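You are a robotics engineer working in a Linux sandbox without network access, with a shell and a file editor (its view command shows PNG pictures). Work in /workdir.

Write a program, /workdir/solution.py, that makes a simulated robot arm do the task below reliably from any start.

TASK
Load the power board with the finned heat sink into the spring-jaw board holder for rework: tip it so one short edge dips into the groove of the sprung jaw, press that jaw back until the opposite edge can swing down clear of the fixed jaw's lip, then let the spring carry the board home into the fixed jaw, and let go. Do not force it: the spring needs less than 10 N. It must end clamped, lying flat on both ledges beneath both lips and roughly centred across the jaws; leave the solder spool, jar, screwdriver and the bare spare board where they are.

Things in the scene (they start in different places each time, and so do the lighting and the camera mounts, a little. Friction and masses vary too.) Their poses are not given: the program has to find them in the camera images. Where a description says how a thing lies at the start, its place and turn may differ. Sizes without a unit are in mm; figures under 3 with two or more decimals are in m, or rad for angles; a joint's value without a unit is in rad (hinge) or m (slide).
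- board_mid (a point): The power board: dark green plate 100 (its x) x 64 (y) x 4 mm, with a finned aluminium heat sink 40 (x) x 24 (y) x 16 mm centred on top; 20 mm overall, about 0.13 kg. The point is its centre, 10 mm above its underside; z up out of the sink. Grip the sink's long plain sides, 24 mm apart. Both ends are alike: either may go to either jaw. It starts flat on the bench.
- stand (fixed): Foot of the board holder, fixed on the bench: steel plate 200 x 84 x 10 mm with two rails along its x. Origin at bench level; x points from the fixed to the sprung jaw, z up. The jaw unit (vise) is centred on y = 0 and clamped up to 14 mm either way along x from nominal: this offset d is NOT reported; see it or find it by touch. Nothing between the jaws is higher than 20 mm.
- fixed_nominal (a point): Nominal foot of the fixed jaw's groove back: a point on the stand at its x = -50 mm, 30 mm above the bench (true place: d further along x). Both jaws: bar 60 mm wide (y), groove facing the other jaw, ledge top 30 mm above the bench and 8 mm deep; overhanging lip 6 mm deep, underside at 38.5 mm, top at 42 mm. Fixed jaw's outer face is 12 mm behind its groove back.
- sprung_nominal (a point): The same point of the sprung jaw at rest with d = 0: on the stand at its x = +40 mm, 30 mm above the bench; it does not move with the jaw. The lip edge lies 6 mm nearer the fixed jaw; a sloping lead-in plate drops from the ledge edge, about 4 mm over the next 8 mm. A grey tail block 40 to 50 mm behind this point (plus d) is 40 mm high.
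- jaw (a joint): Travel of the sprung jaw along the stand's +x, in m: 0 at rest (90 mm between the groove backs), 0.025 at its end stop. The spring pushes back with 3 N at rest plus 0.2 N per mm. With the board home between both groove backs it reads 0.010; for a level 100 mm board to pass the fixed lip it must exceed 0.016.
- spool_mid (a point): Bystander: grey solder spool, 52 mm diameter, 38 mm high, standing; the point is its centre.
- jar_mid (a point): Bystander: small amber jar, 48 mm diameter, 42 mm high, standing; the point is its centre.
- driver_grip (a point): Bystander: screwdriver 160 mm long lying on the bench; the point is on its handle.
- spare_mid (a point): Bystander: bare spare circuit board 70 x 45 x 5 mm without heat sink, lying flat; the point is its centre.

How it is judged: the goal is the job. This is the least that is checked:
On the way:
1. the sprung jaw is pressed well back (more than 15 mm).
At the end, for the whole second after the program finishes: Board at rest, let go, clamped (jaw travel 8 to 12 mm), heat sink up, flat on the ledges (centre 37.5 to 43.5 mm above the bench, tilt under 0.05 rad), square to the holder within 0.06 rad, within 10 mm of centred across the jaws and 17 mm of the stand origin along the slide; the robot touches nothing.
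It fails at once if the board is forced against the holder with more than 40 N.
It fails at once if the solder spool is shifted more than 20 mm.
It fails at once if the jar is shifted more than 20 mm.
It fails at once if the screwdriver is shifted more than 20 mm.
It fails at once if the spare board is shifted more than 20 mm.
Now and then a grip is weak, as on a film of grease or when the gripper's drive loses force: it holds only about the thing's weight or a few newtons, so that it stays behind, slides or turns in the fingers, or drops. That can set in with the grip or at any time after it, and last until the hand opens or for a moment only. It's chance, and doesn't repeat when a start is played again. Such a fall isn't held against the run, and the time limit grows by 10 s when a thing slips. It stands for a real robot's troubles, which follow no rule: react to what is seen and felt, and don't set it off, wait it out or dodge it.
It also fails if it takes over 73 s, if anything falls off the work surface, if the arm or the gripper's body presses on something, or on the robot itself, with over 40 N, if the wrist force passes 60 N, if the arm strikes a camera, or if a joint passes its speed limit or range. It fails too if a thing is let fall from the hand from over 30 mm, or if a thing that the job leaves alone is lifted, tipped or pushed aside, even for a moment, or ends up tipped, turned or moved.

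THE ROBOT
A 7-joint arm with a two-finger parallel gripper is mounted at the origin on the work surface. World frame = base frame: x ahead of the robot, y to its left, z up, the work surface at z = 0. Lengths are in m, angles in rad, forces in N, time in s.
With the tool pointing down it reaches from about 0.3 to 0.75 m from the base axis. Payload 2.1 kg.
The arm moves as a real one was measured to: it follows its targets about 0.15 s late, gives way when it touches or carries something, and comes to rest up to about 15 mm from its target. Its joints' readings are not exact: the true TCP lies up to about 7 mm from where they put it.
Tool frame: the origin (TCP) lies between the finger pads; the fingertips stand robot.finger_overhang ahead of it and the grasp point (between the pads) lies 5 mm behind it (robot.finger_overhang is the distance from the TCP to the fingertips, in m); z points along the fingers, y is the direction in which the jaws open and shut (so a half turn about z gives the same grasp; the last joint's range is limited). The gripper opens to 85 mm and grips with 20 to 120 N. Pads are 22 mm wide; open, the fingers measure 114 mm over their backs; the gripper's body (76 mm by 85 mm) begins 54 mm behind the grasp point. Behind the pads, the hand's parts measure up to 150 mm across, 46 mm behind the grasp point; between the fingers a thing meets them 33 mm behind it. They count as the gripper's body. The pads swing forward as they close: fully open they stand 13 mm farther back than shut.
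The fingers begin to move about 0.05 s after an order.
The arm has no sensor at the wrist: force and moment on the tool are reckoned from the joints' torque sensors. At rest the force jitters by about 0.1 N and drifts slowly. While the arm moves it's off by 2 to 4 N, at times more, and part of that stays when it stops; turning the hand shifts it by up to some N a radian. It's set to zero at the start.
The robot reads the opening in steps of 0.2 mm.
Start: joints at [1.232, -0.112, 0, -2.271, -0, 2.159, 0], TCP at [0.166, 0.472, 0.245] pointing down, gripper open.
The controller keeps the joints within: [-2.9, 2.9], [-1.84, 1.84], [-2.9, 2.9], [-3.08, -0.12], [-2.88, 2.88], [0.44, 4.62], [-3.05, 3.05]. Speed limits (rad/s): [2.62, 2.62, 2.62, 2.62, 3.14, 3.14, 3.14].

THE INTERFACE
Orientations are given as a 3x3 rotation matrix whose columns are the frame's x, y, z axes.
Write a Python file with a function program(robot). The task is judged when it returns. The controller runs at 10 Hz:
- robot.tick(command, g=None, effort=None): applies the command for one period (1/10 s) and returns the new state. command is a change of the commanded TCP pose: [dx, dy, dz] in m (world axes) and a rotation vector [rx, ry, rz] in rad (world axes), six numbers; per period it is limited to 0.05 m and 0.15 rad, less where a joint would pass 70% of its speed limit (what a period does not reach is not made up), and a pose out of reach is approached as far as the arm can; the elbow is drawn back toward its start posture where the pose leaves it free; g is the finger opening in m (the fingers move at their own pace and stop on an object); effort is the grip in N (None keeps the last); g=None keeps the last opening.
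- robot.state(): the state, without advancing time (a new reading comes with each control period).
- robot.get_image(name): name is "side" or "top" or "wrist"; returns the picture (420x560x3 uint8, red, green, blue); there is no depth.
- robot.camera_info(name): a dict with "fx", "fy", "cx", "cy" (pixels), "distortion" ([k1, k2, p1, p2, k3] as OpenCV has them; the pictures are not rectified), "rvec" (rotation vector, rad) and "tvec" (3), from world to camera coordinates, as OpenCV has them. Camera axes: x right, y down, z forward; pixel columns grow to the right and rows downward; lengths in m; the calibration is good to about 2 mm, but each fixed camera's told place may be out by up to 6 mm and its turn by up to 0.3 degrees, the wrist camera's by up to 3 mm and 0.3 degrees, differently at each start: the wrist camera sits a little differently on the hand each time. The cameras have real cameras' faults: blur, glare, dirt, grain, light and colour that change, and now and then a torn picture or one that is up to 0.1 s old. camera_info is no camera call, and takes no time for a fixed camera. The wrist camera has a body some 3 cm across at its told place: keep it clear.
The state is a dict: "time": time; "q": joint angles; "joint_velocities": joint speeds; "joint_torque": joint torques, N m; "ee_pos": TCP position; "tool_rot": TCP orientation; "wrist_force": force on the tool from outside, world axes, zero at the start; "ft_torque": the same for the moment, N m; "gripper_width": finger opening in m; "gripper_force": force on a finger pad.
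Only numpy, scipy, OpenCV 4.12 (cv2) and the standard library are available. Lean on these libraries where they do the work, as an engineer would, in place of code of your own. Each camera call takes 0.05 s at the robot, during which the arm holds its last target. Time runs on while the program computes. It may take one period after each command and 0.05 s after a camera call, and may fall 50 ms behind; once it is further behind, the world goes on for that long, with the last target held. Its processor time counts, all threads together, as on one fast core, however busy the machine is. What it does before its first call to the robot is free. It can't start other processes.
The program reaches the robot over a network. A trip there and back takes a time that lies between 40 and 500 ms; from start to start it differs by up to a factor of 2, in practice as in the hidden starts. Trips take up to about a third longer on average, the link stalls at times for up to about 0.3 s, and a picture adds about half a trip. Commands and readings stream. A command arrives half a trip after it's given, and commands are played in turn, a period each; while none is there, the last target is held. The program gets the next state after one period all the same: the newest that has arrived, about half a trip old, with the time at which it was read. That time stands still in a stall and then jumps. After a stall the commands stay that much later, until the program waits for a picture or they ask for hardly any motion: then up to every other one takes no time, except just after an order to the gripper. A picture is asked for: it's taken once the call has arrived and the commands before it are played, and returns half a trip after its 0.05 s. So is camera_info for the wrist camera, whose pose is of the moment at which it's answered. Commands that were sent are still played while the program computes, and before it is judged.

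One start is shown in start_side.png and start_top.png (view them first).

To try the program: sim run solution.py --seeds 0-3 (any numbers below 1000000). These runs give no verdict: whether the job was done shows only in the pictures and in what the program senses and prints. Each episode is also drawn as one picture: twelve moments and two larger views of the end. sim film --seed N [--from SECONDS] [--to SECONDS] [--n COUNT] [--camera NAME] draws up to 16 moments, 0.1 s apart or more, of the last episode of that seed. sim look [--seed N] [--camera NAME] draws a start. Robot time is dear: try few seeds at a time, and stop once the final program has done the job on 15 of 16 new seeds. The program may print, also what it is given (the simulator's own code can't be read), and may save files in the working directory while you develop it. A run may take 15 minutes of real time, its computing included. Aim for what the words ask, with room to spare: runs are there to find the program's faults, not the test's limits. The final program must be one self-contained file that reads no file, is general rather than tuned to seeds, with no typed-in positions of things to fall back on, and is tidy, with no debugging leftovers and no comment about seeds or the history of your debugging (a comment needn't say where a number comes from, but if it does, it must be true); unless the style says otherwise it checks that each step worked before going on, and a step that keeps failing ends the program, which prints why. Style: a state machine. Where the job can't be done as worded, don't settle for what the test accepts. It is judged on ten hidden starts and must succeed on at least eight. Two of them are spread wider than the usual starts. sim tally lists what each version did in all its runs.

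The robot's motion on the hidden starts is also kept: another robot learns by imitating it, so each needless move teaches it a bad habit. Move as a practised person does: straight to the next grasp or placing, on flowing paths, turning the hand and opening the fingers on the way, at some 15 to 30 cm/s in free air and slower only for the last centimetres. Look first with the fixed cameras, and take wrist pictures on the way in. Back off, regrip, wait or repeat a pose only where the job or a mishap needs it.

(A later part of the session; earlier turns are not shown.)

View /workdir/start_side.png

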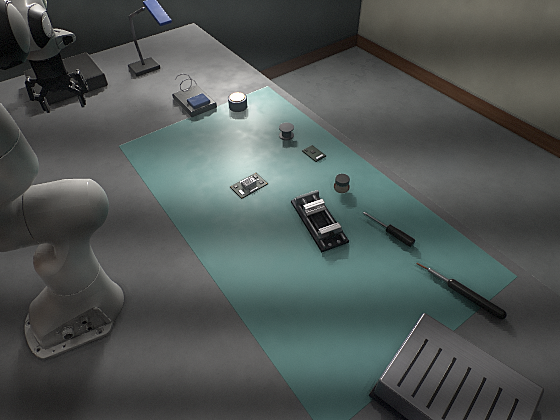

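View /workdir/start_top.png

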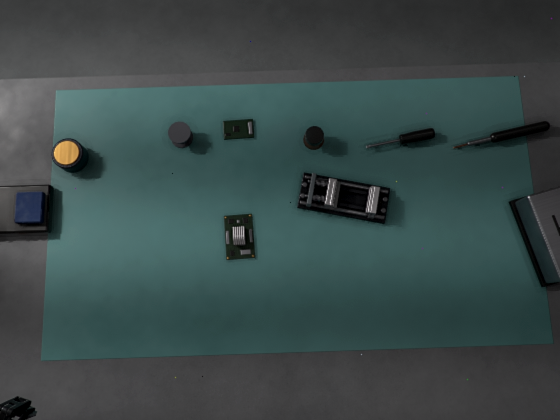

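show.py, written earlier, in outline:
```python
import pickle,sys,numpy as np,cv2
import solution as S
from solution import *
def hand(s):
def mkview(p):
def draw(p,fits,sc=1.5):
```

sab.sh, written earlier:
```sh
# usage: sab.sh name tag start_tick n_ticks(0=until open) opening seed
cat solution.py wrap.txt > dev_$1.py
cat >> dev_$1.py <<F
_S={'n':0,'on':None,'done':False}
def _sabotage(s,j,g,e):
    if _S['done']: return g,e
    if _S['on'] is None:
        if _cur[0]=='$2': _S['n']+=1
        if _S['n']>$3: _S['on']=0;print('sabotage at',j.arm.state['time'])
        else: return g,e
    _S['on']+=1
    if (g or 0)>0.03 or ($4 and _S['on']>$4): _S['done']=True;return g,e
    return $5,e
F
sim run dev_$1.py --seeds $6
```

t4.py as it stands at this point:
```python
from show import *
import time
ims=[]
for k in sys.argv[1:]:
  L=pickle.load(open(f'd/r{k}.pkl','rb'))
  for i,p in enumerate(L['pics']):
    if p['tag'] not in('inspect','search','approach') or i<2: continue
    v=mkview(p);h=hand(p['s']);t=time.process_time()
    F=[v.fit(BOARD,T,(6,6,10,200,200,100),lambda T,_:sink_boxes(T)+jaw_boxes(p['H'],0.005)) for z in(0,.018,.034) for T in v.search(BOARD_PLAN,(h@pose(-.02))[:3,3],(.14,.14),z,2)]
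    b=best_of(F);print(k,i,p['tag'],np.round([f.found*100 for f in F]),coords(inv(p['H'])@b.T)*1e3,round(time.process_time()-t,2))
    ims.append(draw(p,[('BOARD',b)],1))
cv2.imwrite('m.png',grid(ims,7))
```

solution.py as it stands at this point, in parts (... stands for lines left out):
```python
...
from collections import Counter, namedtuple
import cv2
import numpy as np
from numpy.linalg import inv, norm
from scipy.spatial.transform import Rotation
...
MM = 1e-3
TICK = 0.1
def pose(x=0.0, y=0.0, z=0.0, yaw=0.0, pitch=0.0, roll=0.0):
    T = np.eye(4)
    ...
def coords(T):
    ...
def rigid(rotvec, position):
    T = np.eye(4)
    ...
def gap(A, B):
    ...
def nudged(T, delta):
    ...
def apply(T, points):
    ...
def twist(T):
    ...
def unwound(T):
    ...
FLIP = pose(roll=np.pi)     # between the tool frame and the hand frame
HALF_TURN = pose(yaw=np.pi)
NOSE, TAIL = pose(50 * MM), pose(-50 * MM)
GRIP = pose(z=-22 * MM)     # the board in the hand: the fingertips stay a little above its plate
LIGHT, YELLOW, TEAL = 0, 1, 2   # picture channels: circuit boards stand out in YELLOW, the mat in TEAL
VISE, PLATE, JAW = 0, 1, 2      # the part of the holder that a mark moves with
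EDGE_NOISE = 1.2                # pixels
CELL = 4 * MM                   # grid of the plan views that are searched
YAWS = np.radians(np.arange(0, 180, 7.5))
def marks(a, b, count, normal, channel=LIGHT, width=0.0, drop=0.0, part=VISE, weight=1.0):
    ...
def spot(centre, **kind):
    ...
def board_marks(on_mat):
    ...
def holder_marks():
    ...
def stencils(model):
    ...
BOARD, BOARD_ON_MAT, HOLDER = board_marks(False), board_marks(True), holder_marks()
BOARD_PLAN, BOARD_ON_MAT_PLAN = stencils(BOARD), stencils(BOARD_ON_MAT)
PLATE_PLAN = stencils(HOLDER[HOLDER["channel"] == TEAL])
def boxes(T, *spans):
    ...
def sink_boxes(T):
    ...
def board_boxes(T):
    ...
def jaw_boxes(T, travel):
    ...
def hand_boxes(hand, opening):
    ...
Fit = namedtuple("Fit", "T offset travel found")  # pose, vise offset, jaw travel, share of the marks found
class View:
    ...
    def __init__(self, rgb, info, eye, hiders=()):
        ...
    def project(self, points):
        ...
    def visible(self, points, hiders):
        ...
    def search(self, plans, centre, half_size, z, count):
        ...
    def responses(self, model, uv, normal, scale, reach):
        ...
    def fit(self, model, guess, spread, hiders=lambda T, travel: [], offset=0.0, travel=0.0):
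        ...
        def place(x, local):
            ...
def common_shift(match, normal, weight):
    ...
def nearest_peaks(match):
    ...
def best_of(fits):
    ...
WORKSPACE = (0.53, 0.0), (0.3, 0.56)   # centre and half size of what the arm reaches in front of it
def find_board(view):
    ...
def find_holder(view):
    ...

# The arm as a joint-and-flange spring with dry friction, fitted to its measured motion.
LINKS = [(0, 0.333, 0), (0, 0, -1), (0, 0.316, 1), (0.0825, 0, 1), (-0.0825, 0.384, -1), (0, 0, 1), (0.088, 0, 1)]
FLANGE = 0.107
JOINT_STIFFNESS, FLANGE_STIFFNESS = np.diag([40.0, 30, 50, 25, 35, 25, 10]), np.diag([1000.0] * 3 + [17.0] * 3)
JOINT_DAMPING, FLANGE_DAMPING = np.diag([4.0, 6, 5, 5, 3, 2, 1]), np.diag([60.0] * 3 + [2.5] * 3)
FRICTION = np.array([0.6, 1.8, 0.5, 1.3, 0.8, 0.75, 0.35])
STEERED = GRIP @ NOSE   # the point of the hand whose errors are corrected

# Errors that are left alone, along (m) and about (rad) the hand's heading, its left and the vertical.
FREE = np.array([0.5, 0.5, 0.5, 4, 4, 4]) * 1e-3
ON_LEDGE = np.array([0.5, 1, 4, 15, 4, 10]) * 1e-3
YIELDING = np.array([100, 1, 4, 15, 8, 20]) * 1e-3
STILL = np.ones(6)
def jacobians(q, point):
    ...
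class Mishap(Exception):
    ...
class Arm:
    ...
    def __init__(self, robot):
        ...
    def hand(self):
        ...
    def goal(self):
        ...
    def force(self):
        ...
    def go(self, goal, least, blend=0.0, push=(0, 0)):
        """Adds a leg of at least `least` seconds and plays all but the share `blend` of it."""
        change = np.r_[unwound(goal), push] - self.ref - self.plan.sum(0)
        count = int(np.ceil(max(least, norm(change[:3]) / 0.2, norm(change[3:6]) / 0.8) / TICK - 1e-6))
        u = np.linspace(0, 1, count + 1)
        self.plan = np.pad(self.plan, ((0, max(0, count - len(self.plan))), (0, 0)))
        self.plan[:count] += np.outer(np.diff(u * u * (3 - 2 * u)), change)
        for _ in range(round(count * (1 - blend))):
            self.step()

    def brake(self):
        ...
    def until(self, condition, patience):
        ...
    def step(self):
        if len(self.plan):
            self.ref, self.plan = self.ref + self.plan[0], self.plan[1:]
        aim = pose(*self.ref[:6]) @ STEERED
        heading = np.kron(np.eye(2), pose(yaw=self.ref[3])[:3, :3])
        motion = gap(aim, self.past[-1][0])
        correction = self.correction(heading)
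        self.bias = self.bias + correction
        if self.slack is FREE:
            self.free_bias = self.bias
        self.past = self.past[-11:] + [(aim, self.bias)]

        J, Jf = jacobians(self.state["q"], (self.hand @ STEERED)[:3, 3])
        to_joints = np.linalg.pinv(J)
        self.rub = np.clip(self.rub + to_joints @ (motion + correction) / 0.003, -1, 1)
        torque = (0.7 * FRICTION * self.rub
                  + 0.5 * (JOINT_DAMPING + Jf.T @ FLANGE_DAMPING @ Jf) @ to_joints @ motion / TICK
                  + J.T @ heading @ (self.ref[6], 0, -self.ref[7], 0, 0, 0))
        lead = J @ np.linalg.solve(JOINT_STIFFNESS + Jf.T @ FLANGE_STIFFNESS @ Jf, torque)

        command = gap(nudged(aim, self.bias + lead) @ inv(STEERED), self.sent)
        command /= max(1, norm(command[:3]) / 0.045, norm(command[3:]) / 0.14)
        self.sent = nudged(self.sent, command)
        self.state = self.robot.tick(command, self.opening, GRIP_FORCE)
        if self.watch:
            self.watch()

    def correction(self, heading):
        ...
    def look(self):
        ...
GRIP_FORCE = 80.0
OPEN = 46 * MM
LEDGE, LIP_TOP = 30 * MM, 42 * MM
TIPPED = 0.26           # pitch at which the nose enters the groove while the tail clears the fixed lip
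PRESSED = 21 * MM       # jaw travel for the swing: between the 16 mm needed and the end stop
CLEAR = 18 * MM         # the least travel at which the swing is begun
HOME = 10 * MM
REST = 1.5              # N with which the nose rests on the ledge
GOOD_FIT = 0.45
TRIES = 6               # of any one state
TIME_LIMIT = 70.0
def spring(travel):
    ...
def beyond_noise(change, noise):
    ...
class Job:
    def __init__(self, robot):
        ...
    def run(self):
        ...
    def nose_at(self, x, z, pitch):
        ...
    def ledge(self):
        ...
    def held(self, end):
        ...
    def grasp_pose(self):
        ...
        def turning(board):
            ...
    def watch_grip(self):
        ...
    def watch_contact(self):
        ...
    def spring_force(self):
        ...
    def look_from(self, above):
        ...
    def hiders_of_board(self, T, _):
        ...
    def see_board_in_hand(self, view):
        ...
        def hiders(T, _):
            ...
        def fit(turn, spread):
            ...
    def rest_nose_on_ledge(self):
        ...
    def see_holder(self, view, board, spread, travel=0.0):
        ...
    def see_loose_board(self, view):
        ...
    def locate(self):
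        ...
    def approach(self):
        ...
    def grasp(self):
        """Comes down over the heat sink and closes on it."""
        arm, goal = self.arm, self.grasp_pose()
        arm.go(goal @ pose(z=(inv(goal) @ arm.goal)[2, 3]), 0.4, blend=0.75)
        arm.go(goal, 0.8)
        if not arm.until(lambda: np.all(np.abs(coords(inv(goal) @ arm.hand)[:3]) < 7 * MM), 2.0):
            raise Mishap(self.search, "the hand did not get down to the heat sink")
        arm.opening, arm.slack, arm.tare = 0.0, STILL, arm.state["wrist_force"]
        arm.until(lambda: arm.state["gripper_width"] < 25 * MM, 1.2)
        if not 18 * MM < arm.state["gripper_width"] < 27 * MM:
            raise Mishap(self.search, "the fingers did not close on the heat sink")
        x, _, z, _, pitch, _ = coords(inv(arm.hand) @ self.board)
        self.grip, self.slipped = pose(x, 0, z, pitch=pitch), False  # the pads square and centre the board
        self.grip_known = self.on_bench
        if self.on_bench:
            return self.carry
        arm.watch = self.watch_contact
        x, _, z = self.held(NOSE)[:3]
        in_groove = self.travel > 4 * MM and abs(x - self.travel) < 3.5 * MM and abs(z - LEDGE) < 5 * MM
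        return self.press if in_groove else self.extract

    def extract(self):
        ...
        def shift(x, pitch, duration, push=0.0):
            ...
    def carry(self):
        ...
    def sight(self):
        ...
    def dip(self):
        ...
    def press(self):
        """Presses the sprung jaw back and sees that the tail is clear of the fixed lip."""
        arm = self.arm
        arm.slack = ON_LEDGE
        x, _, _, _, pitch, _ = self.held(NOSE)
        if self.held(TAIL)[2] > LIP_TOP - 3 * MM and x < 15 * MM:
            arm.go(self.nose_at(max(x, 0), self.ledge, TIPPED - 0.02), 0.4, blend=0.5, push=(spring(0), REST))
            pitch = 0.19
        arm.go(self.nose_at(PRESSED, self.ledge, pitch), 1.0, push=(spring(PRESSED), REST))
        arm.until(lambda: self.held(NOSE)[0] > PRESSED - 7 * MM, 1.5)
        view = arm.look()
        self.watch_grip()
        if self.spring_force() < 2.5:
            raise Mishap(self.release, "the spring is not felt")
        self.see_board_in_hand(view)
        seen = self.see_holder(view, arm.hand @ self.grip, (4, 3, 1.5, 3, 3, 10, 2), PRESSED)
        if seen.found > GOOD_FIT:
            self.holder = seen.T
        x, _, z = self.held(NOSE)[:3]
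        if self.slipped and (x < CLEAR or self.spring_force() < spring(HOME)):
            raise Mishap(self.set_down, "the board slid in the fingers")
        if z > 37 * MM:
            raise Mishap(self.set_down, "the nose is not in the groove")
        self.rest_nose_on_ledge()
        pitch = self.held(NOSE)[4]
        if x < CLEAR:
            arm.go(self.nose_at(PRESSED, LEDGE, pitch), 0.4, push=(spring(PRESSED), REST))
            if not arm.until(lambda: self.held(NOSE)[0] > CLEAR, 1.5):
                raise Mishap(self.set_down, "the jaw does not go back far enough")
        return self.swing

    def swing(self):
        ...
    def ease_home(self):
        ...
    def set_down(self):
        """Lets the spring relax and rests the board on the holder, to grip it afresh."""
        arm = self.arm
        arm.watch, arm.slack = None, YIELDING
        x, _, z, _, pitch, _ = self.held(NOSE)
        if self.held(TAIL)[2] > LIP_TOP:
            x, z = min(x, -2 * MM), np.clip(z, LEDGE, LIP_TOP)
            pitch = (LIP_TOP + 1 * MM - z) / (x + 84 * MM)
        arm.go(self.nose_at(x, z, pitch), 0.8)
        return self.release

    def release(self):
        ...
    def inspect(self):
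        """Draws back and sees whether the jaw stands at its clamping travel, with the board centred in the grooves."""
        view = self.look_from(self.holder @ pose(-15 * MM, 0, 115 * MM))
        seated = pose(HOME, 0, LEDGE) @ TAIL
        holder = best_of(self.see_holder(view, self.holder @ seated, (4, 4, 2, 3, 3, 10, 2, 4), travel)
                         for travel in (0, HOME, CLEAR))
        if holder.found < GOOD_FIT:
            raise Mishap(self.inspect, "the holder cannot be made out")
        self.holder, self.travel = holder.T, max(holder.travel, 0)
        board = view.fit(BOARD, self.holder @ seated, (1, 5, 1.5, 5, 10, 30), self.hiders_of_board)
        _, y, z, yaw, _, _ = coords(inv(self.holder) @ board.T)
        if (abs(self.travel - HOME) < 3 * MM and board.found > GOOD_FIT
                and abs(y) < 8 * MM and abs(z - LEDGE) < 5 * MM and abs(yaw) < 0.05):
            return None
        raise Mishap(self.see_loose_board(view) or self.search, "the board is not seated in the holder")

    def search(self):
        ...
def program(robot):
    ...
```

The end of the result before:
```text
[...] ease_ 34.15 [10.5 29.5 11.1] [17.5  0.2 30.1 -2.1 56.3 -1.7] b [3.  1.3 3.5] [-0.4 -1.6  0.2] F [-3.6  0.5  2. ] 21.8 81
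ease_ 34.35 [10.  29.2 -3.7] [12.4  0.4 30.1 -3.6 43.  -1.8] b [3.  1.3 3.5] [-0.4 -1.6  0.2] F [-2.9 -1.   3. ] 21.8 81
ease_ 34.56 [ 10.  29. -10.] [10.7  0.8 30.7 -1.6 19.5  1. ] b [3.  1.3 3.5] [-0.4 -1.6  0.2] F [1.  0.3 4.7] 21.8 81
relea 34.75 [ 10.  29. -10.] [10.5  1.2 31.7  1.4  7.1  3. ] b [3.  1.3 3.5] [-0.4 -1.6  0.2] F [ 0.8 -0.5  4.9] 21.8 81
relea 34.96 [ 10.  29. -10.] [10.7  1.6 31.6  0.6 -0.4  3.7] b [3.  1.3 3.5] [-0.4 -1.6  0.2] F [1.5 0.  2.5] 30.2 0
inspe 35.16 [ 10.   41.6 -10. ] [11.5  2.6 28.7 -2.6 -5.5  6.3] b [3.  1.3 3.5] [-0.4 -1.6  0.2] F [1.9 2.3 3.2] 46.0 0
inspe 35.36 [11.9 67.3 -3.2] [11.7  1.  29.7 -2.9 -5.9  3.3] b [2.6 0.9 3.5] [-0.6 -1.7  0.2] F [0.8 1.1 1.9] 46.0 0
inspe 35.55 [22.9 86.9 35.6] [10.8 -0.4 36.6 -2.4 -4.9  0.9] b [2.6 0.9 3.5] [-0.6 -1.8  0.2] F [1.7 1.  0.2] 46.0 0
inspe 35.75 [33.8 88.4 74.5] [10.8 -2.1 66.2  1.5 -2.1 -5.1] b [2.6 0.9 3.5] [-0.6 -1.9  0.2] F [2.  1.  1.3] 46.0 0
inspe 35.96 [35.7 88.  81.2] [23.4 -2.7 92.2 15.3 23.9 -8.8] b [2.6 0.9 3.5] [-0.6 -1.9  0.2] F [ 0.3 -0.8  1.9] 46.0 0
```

```bash
cd /workdir && python3 show.py f 14 15 16 | grep -E "log|inspect HOLDER" | cut -c1-200; python3 show.py f 16 >/dev/null
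```

View /workdir/m.png

```text
== log 14
  inspect HOLDER v 21 d [-0.2  1.6  0.3 -3.6 -0.4 -0. ] [-6.5  2.1] 0.67
  inspect HOLDER v 21 d [-0.3  1.7 -0.1 -2.4 -0.5 -0.1] [-6.7  2.8] 0.68
  inspect HOLDER v 21 d [-0.1  1.5  0.8 -4.4 -0.5 -0. ] [-6.5 25.2] 0.64
  inspect HOLDER v 2 d [-3.   1.2  0.   0.2 -0.2 -0.2] [-7.1  2.9] 0.69
  inspect HOLDER v 2 d [-3.2  1.3 -0.3  0.4 -0.3 -0.2] [-7.3  3.4] 0.69
  inspect HOLDER v 2 d [-3.1  1.2 -0.1 -0.6 -0.3  0. ] [-7.2 26.7] 0.66
  inspect HOLDER v 23 d [-3.5 -0.8  0.5 -7.6 -0.  -0.5] [-3.7  8.8] 0.77
  inspect HOLDER v 23 d [-3.5 -0.8  0.3 -6.8 -0.1 -0.5] [-3.8  9.1] 0.78
  inspect HOLDER v 23 d [-3.6 -0.7  0.1 -6.7 -0.1 -0.5] [-3.9  9.4] 0.78
== log 15
  inspect HOLDER v 9 d [-3.9  0.1 -0.1 -7.6 -0.1 -0.8] [-11.4   9.6] 0.87
  inspect HOLDER v 9 d [-4.   0.1 -0.2 -7.4 -0.2 -0.8] [-11.5   9.9] 0.87
  inspect HOLDER v 9 d [-4.   0.2 -0.4 -7.3 -0.3 -0.8] [-11.5  10.1] 0.86
== log 16
  inspect HOLDER v 3 d [ 0.2  2.9 -2.1 -4.   0.8 -0. ] [ 5.5 -1.3] 0.73
  inspect HOLDER v 3 d [ 0.1  3.  -2.3 -3.6  0.8 -0. ] [ 5.4 -0.9] 0.73
  inspect HOLDER v 3 d [ 0.2  3.  -2.  -3.3  0.8  0. ] [ 5.5 22.6] 0.71
  inspect HOLDER v 3 d [-1.7  1.7  1.9 -3.9 -0.9  0.4] [ 1.6 -0. ] 0.74
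  inspect HOLDER v 3 d [-1.8  1.8  1.7 -4.3 -1.1  0.4] [1.5 0.4] 0.72
  inspect HOLDER v 3 d [-1.6  2.1  2.2  0.5 -0.9 -0. ] [ 1.9 22.9] 0.71
  inspect HOLDER v 21 d [-6.5  2.8  1.  -9.5 -0.2 -0.1] [4.1 9.1] 0.81
  inspect HOLDER v 21 d [-6.5  2.8  0.9 -9.4 -0.3 -0.2] [4.1 9.3] 0.8
  inspect HOLDER v 21 d [-6.5  2.8  0.8 -9.3 -0.3 -0.2] [4.1 9.4] 0.79
```

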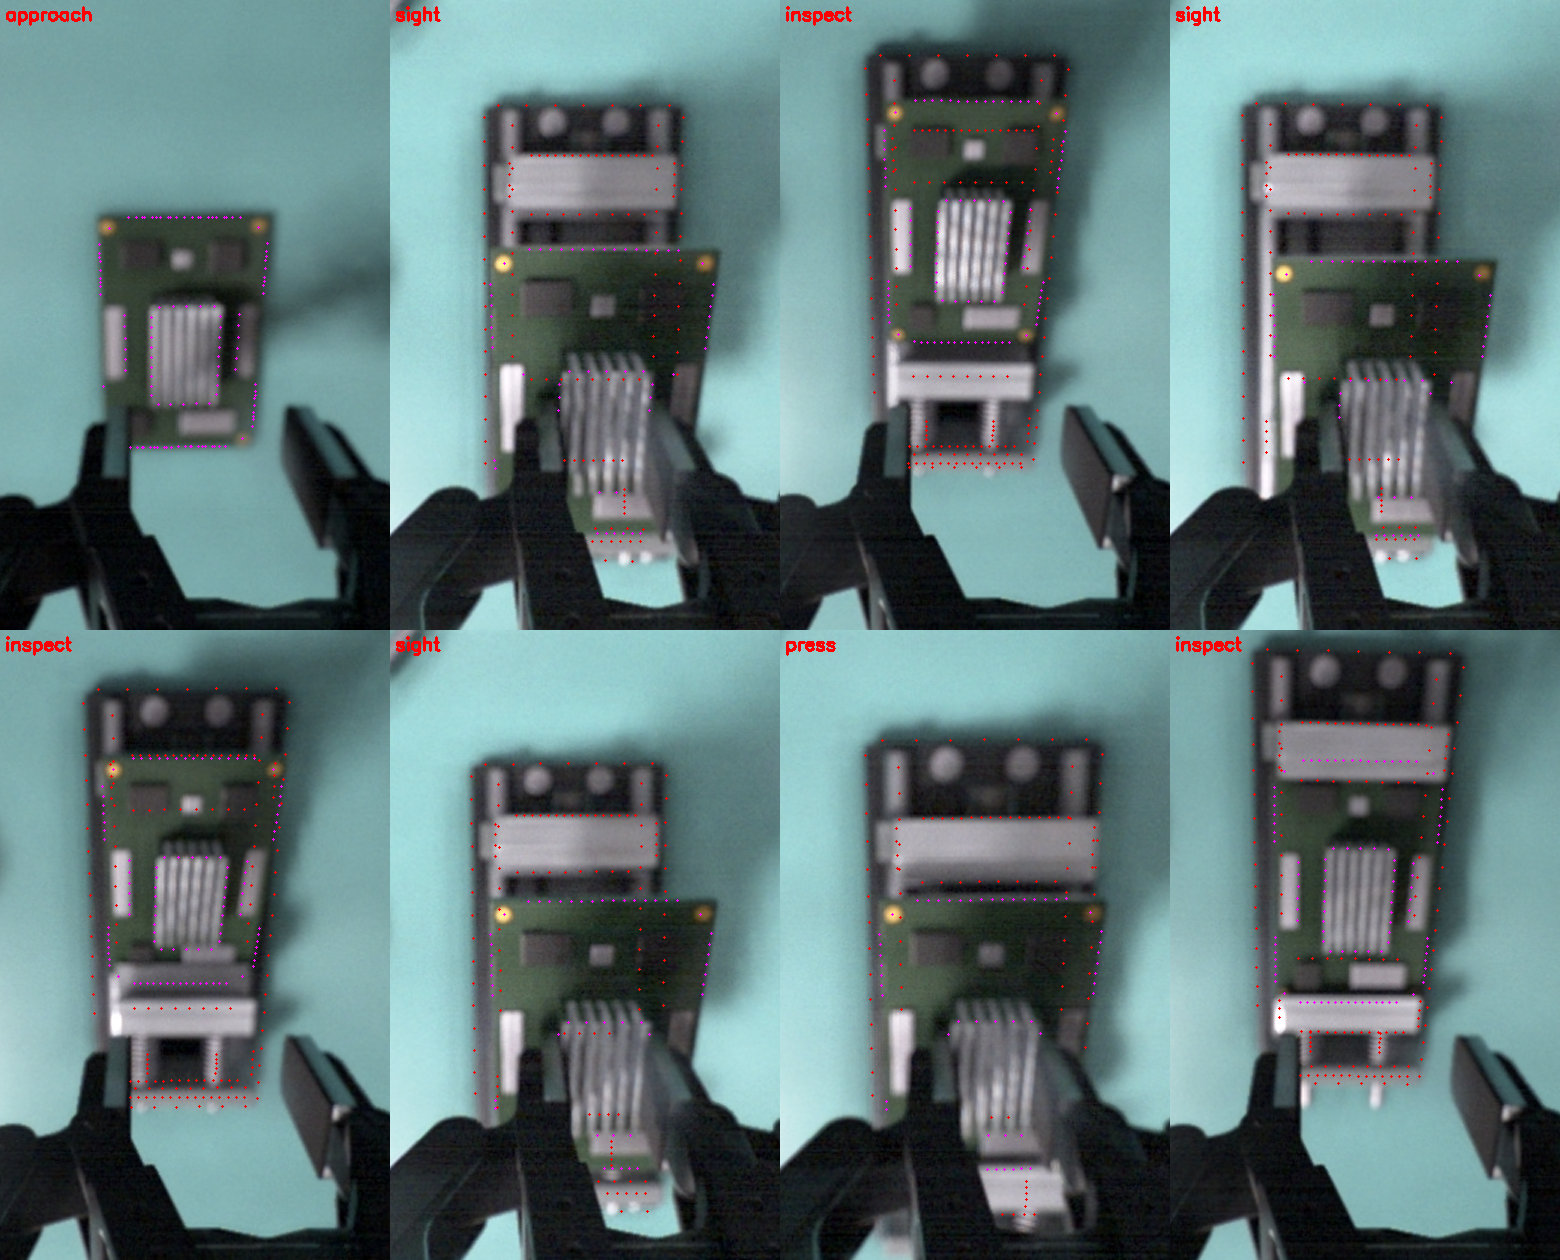

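```bash
cd /workdir && cat > pa.py <<'E'
s=open('solution.py').read()
def rep(a,b):
    global s
    assert s.count(a)==1,(s.count(a),a)
    s=s.replace(a,b)
rep('''        x, _, z = self.held(NOSE)[:3]
        in_groove = self.travel > 4 * MM and abs(x - self.travel) < 3.5 * MM and abs(z - LEDGE) < 5 * MM
        return self.press if in_groove else self.extract
''','''        x, y, z, yaw, _, _ = self.held(NOSE)
        on_ledge = -7 * MM < x - self.travel < 4 * MM and abs(z - LEDGE) < 5 * MM
        return self.press if on_ledge and abs(y) < 15 * MM and abs(yaw) < 0.12 else self.extract
''')
rep('''        if self.held(TAIL)[2] > LIP_TOP:
            x, z = min(x, -2 * MM), np.clip(z, LEDGE, LIP_TOP)
            pitch = (LIP_TOP + 1 * MM - z) / (x + 84 * MM)
        arm.go(self.nose_at(x, z, pitch), 0.8)
''','''        if self.held(TAIL)[2] > LIP_TOP:  # the tail goes on the fixed lip, the nose in the groove or where it is
            x, z = (1 * MM, LEDGE) if z < 36 * MM else (min(x, 0), min(z, LIP_TOP))
            pitch = (LIP_TOP + 1 * MM - z) / (x + 84 * MM)
        arm.go(self.nose_at(x, z, pitch), 0.9)
''')
rep('''        holder = best_of(self.see_holder(view, self.holder @ seated, (4, 4, 2, 3, 3, 10, 2, 4), travel)
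                         for travel in (0, HOME, CLEAR))
''','''        fits = [self.see_holder(view, self.holder @ seated, (4, 4, 2, 3, 3, 10, 2, 4), travel)
                for travel in (0, HOME, CLEAR)]
        holder = max(fits, key=lambda fit: fit.found * (fit.travel < PRESSED))  # no board holds it further back
''')
rep('''        count = int(np.ceil(max(least, norm(change[:3]) / 0.2, norm(change[3:6]) / 0.8) / TICK - 1e-6))
''','''        duration = max(least, norm(change[:3]) / SPEED, abs(change[3]) / TURN_RATE, norm(change[4:6]) / TILT_RATE)
        count = int(np.ceil(duration / TICK - 1e-6))
''')
rep('''STEERED = GRIP @ NOSE ''','''JOINT_STEP = 0.55 * TICK * np.array([2.62] * 4 + [3.14] * 3)   # less than the controller would cut short
SPEED, TURN_RATE, TILT_RATE = 0.2, 0.8, 0.45                   # means over a leg, m/s and rad/s
STEERED = GRIP @ NOSE ''')
rep('''        command /= max(1, norm(command[:3]) / 0.045, norm(command[3:]) / 0.14)
''','''        command /= max(1, norm(command[:3]) / 0.045, norm(command[3:]) / 0.14,
                       np.abs(to_joints @ command / JOINT_STEP).max())
''')
open('solution.py','w').write(s)
E
python3 pa.py; cat > js.py <<'E'
from show import *
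lim=np.array([2.62]*4+[3.14]*3)
for k in sys.argv[1:]:
    L=pickle.load(open(f'd/r{k}.pkl','rb'));T=L['ticks']
    V=np.array([np.abs(t['s']['joint_velocities'])/lim for t in T]);i=V.max(1).argmax()
    Q=np.array([t['s']['q'] for t in T])
    print(k,'max speed',V.max().round(2),T[i]['tag'],'j',V[i].argmax()+1,'q7',Q[:,6].min().round(2),Q[:,6].max().round(2),'q4',Q[:,3].min().round(2),Q[:,3].max().round(2),'q6',Q[:,5].min().round(2),Q[:,5].max().round(2))
E
python3 js.py $(seq 0 16) 2>&1; bash sab.sh F carry 8 0 0.0237 15; bash sab.sh D press 7 0 0.0243 16
```

```text
0 max speed 0.19 carry j 4 q7 -1.27 0.0 q4 -2.39 -1.55 q6 2.12 2.57
1 max speed 0.4 carry j 7 q7 -1.86 0.0 q4 -2.46 -2.08 q6 2.16 2.65
2 max speed 0.29 carry j 4 q7 -2.23 0.0 q4 -2.66 -1.81 q6 2.16 2.84
3 max speed 0.46 approach j 7 q7 -2.46 0.0 q4 -2.43 -1.52 q6 2.16 2.54
4 max speed 0.67 approach j 6 q7 -1.6 0.52 q4 -2.31 -0.45 q6 1.5 2.59
5 max speed 0.3 carry j 7 q7 -1.43 0.0 q4 -2.57 -1.81 q6 2.16 2.71
6 max speed 0.23 carry j 7 q7 -1.5 0.0 q4 -2.31 -1.77 q6 2.16 2.57
7 max speed 0.39 carry j 7 q7 -1.79 0.44 q4 -2.55 -2.1 q6 2.16 2.77
8 max speed 0.24 carry j 7 q7 -1.76 0.0 q4 -2.31 -1.68 q6 2.16 2.46
9 max speed 0.44 approach j 7 q7 -2.37 0.0 q4 -2.58 -2.01 q6 2.16 2.73
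10 max speed 0.34 carry j 7 q7 -2.13 0.0 q4 -2.41 -1.7 q6 2.16 2.64
11 max speed 0.39 approach j 7 q7 -2.16 0.0 q4 -2.45 -2.0 q6 2.16 2.66
12 max speed 0.67 grasp j 7 q7 -2.46 0.0 q4 -2.51 -2.09 q6 2.16 2.71
13 max speed 0.42 carry j 7 q7 -1.5 0.23 q4 -2.47 -2.11 q6 2.16 2.64
14 max speed 0.39 carry j 7 q7 -1.62 0.23 q4 -2.47 -2.11 q6 2.16 2.64
15 max speed 0.36 carry j 7 q7 -1.81 0.13 q4 -2.4 -1.87 q6 2.16 2.53
16 max speed 0.41 approach j 7 q7 -2.13 0.0 q4 -2.35 -1.66 q6 2.16 2.61
seed 15: ran (19.92 s, 1.06 s of it while the program computed)
  peaks (forces smoothed over 0.04 s; joint_speed as a share of its limit): {'wrist_N': 11.17, 'joint_speed': 0.4}
  printed:
    sabotage at 5.7583
    9.0 s: the grip has given way and would not hold against the spring; next: set_down.
    11.5 s: the board is not seated in the holder; next: grasp.
    The board is clamped in the holder.
    log 17 lag 3.0000657123623635 locate@0.0 approach@0.0 grasp@3.6 carry@5.0 sight@7.1 dip@7.5 set_down@9.0 release@9.9 inspect@10.2 grasp@11.5 press@13.2 swing@14.8 ease_home@15.7 release@16.8 inspect@17.1
seed 15 drawn, picture: /workdir/pics/film_22_15.png
1 run
seed 16: ran (39.45 s, 0.8 s of it while the program computed)
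  peaks (forces smoothed over 0.04 s; joint_speed as a share of its limit): {'wrist_N': 13.66, 'joint_speed': 0.21}
  printed:
    sabotage at 10.3333
    11.4 s: the spring is not felt; next: release.
    13.3 s: the board is not seated in the holder; next: grasp.
    21.8 s: the board is not seated in the holder; next: grasp.
    The board is clamped in the holder.
    log 18 lag 4.0 locate@0.0 approach@0.0 grasp@3.2 carry@4.8 sight@7.5 dip@8.1 press@9.6 release@11.4 inspect@11.8 grasp@13.3 press@15.2 swing@17.8 ease_home@18.8 release@19.9 inspect@20.3 grasp@21.8 extract@23.6 carry@28.3 sight@29.8 dip@30.4 press@31.9 swing@33.6 ease_home@34.7 release@36.0 inspect@36.4
seed 16 drawn, picture: /workdir/pics/film_23_16.png
1 run
```

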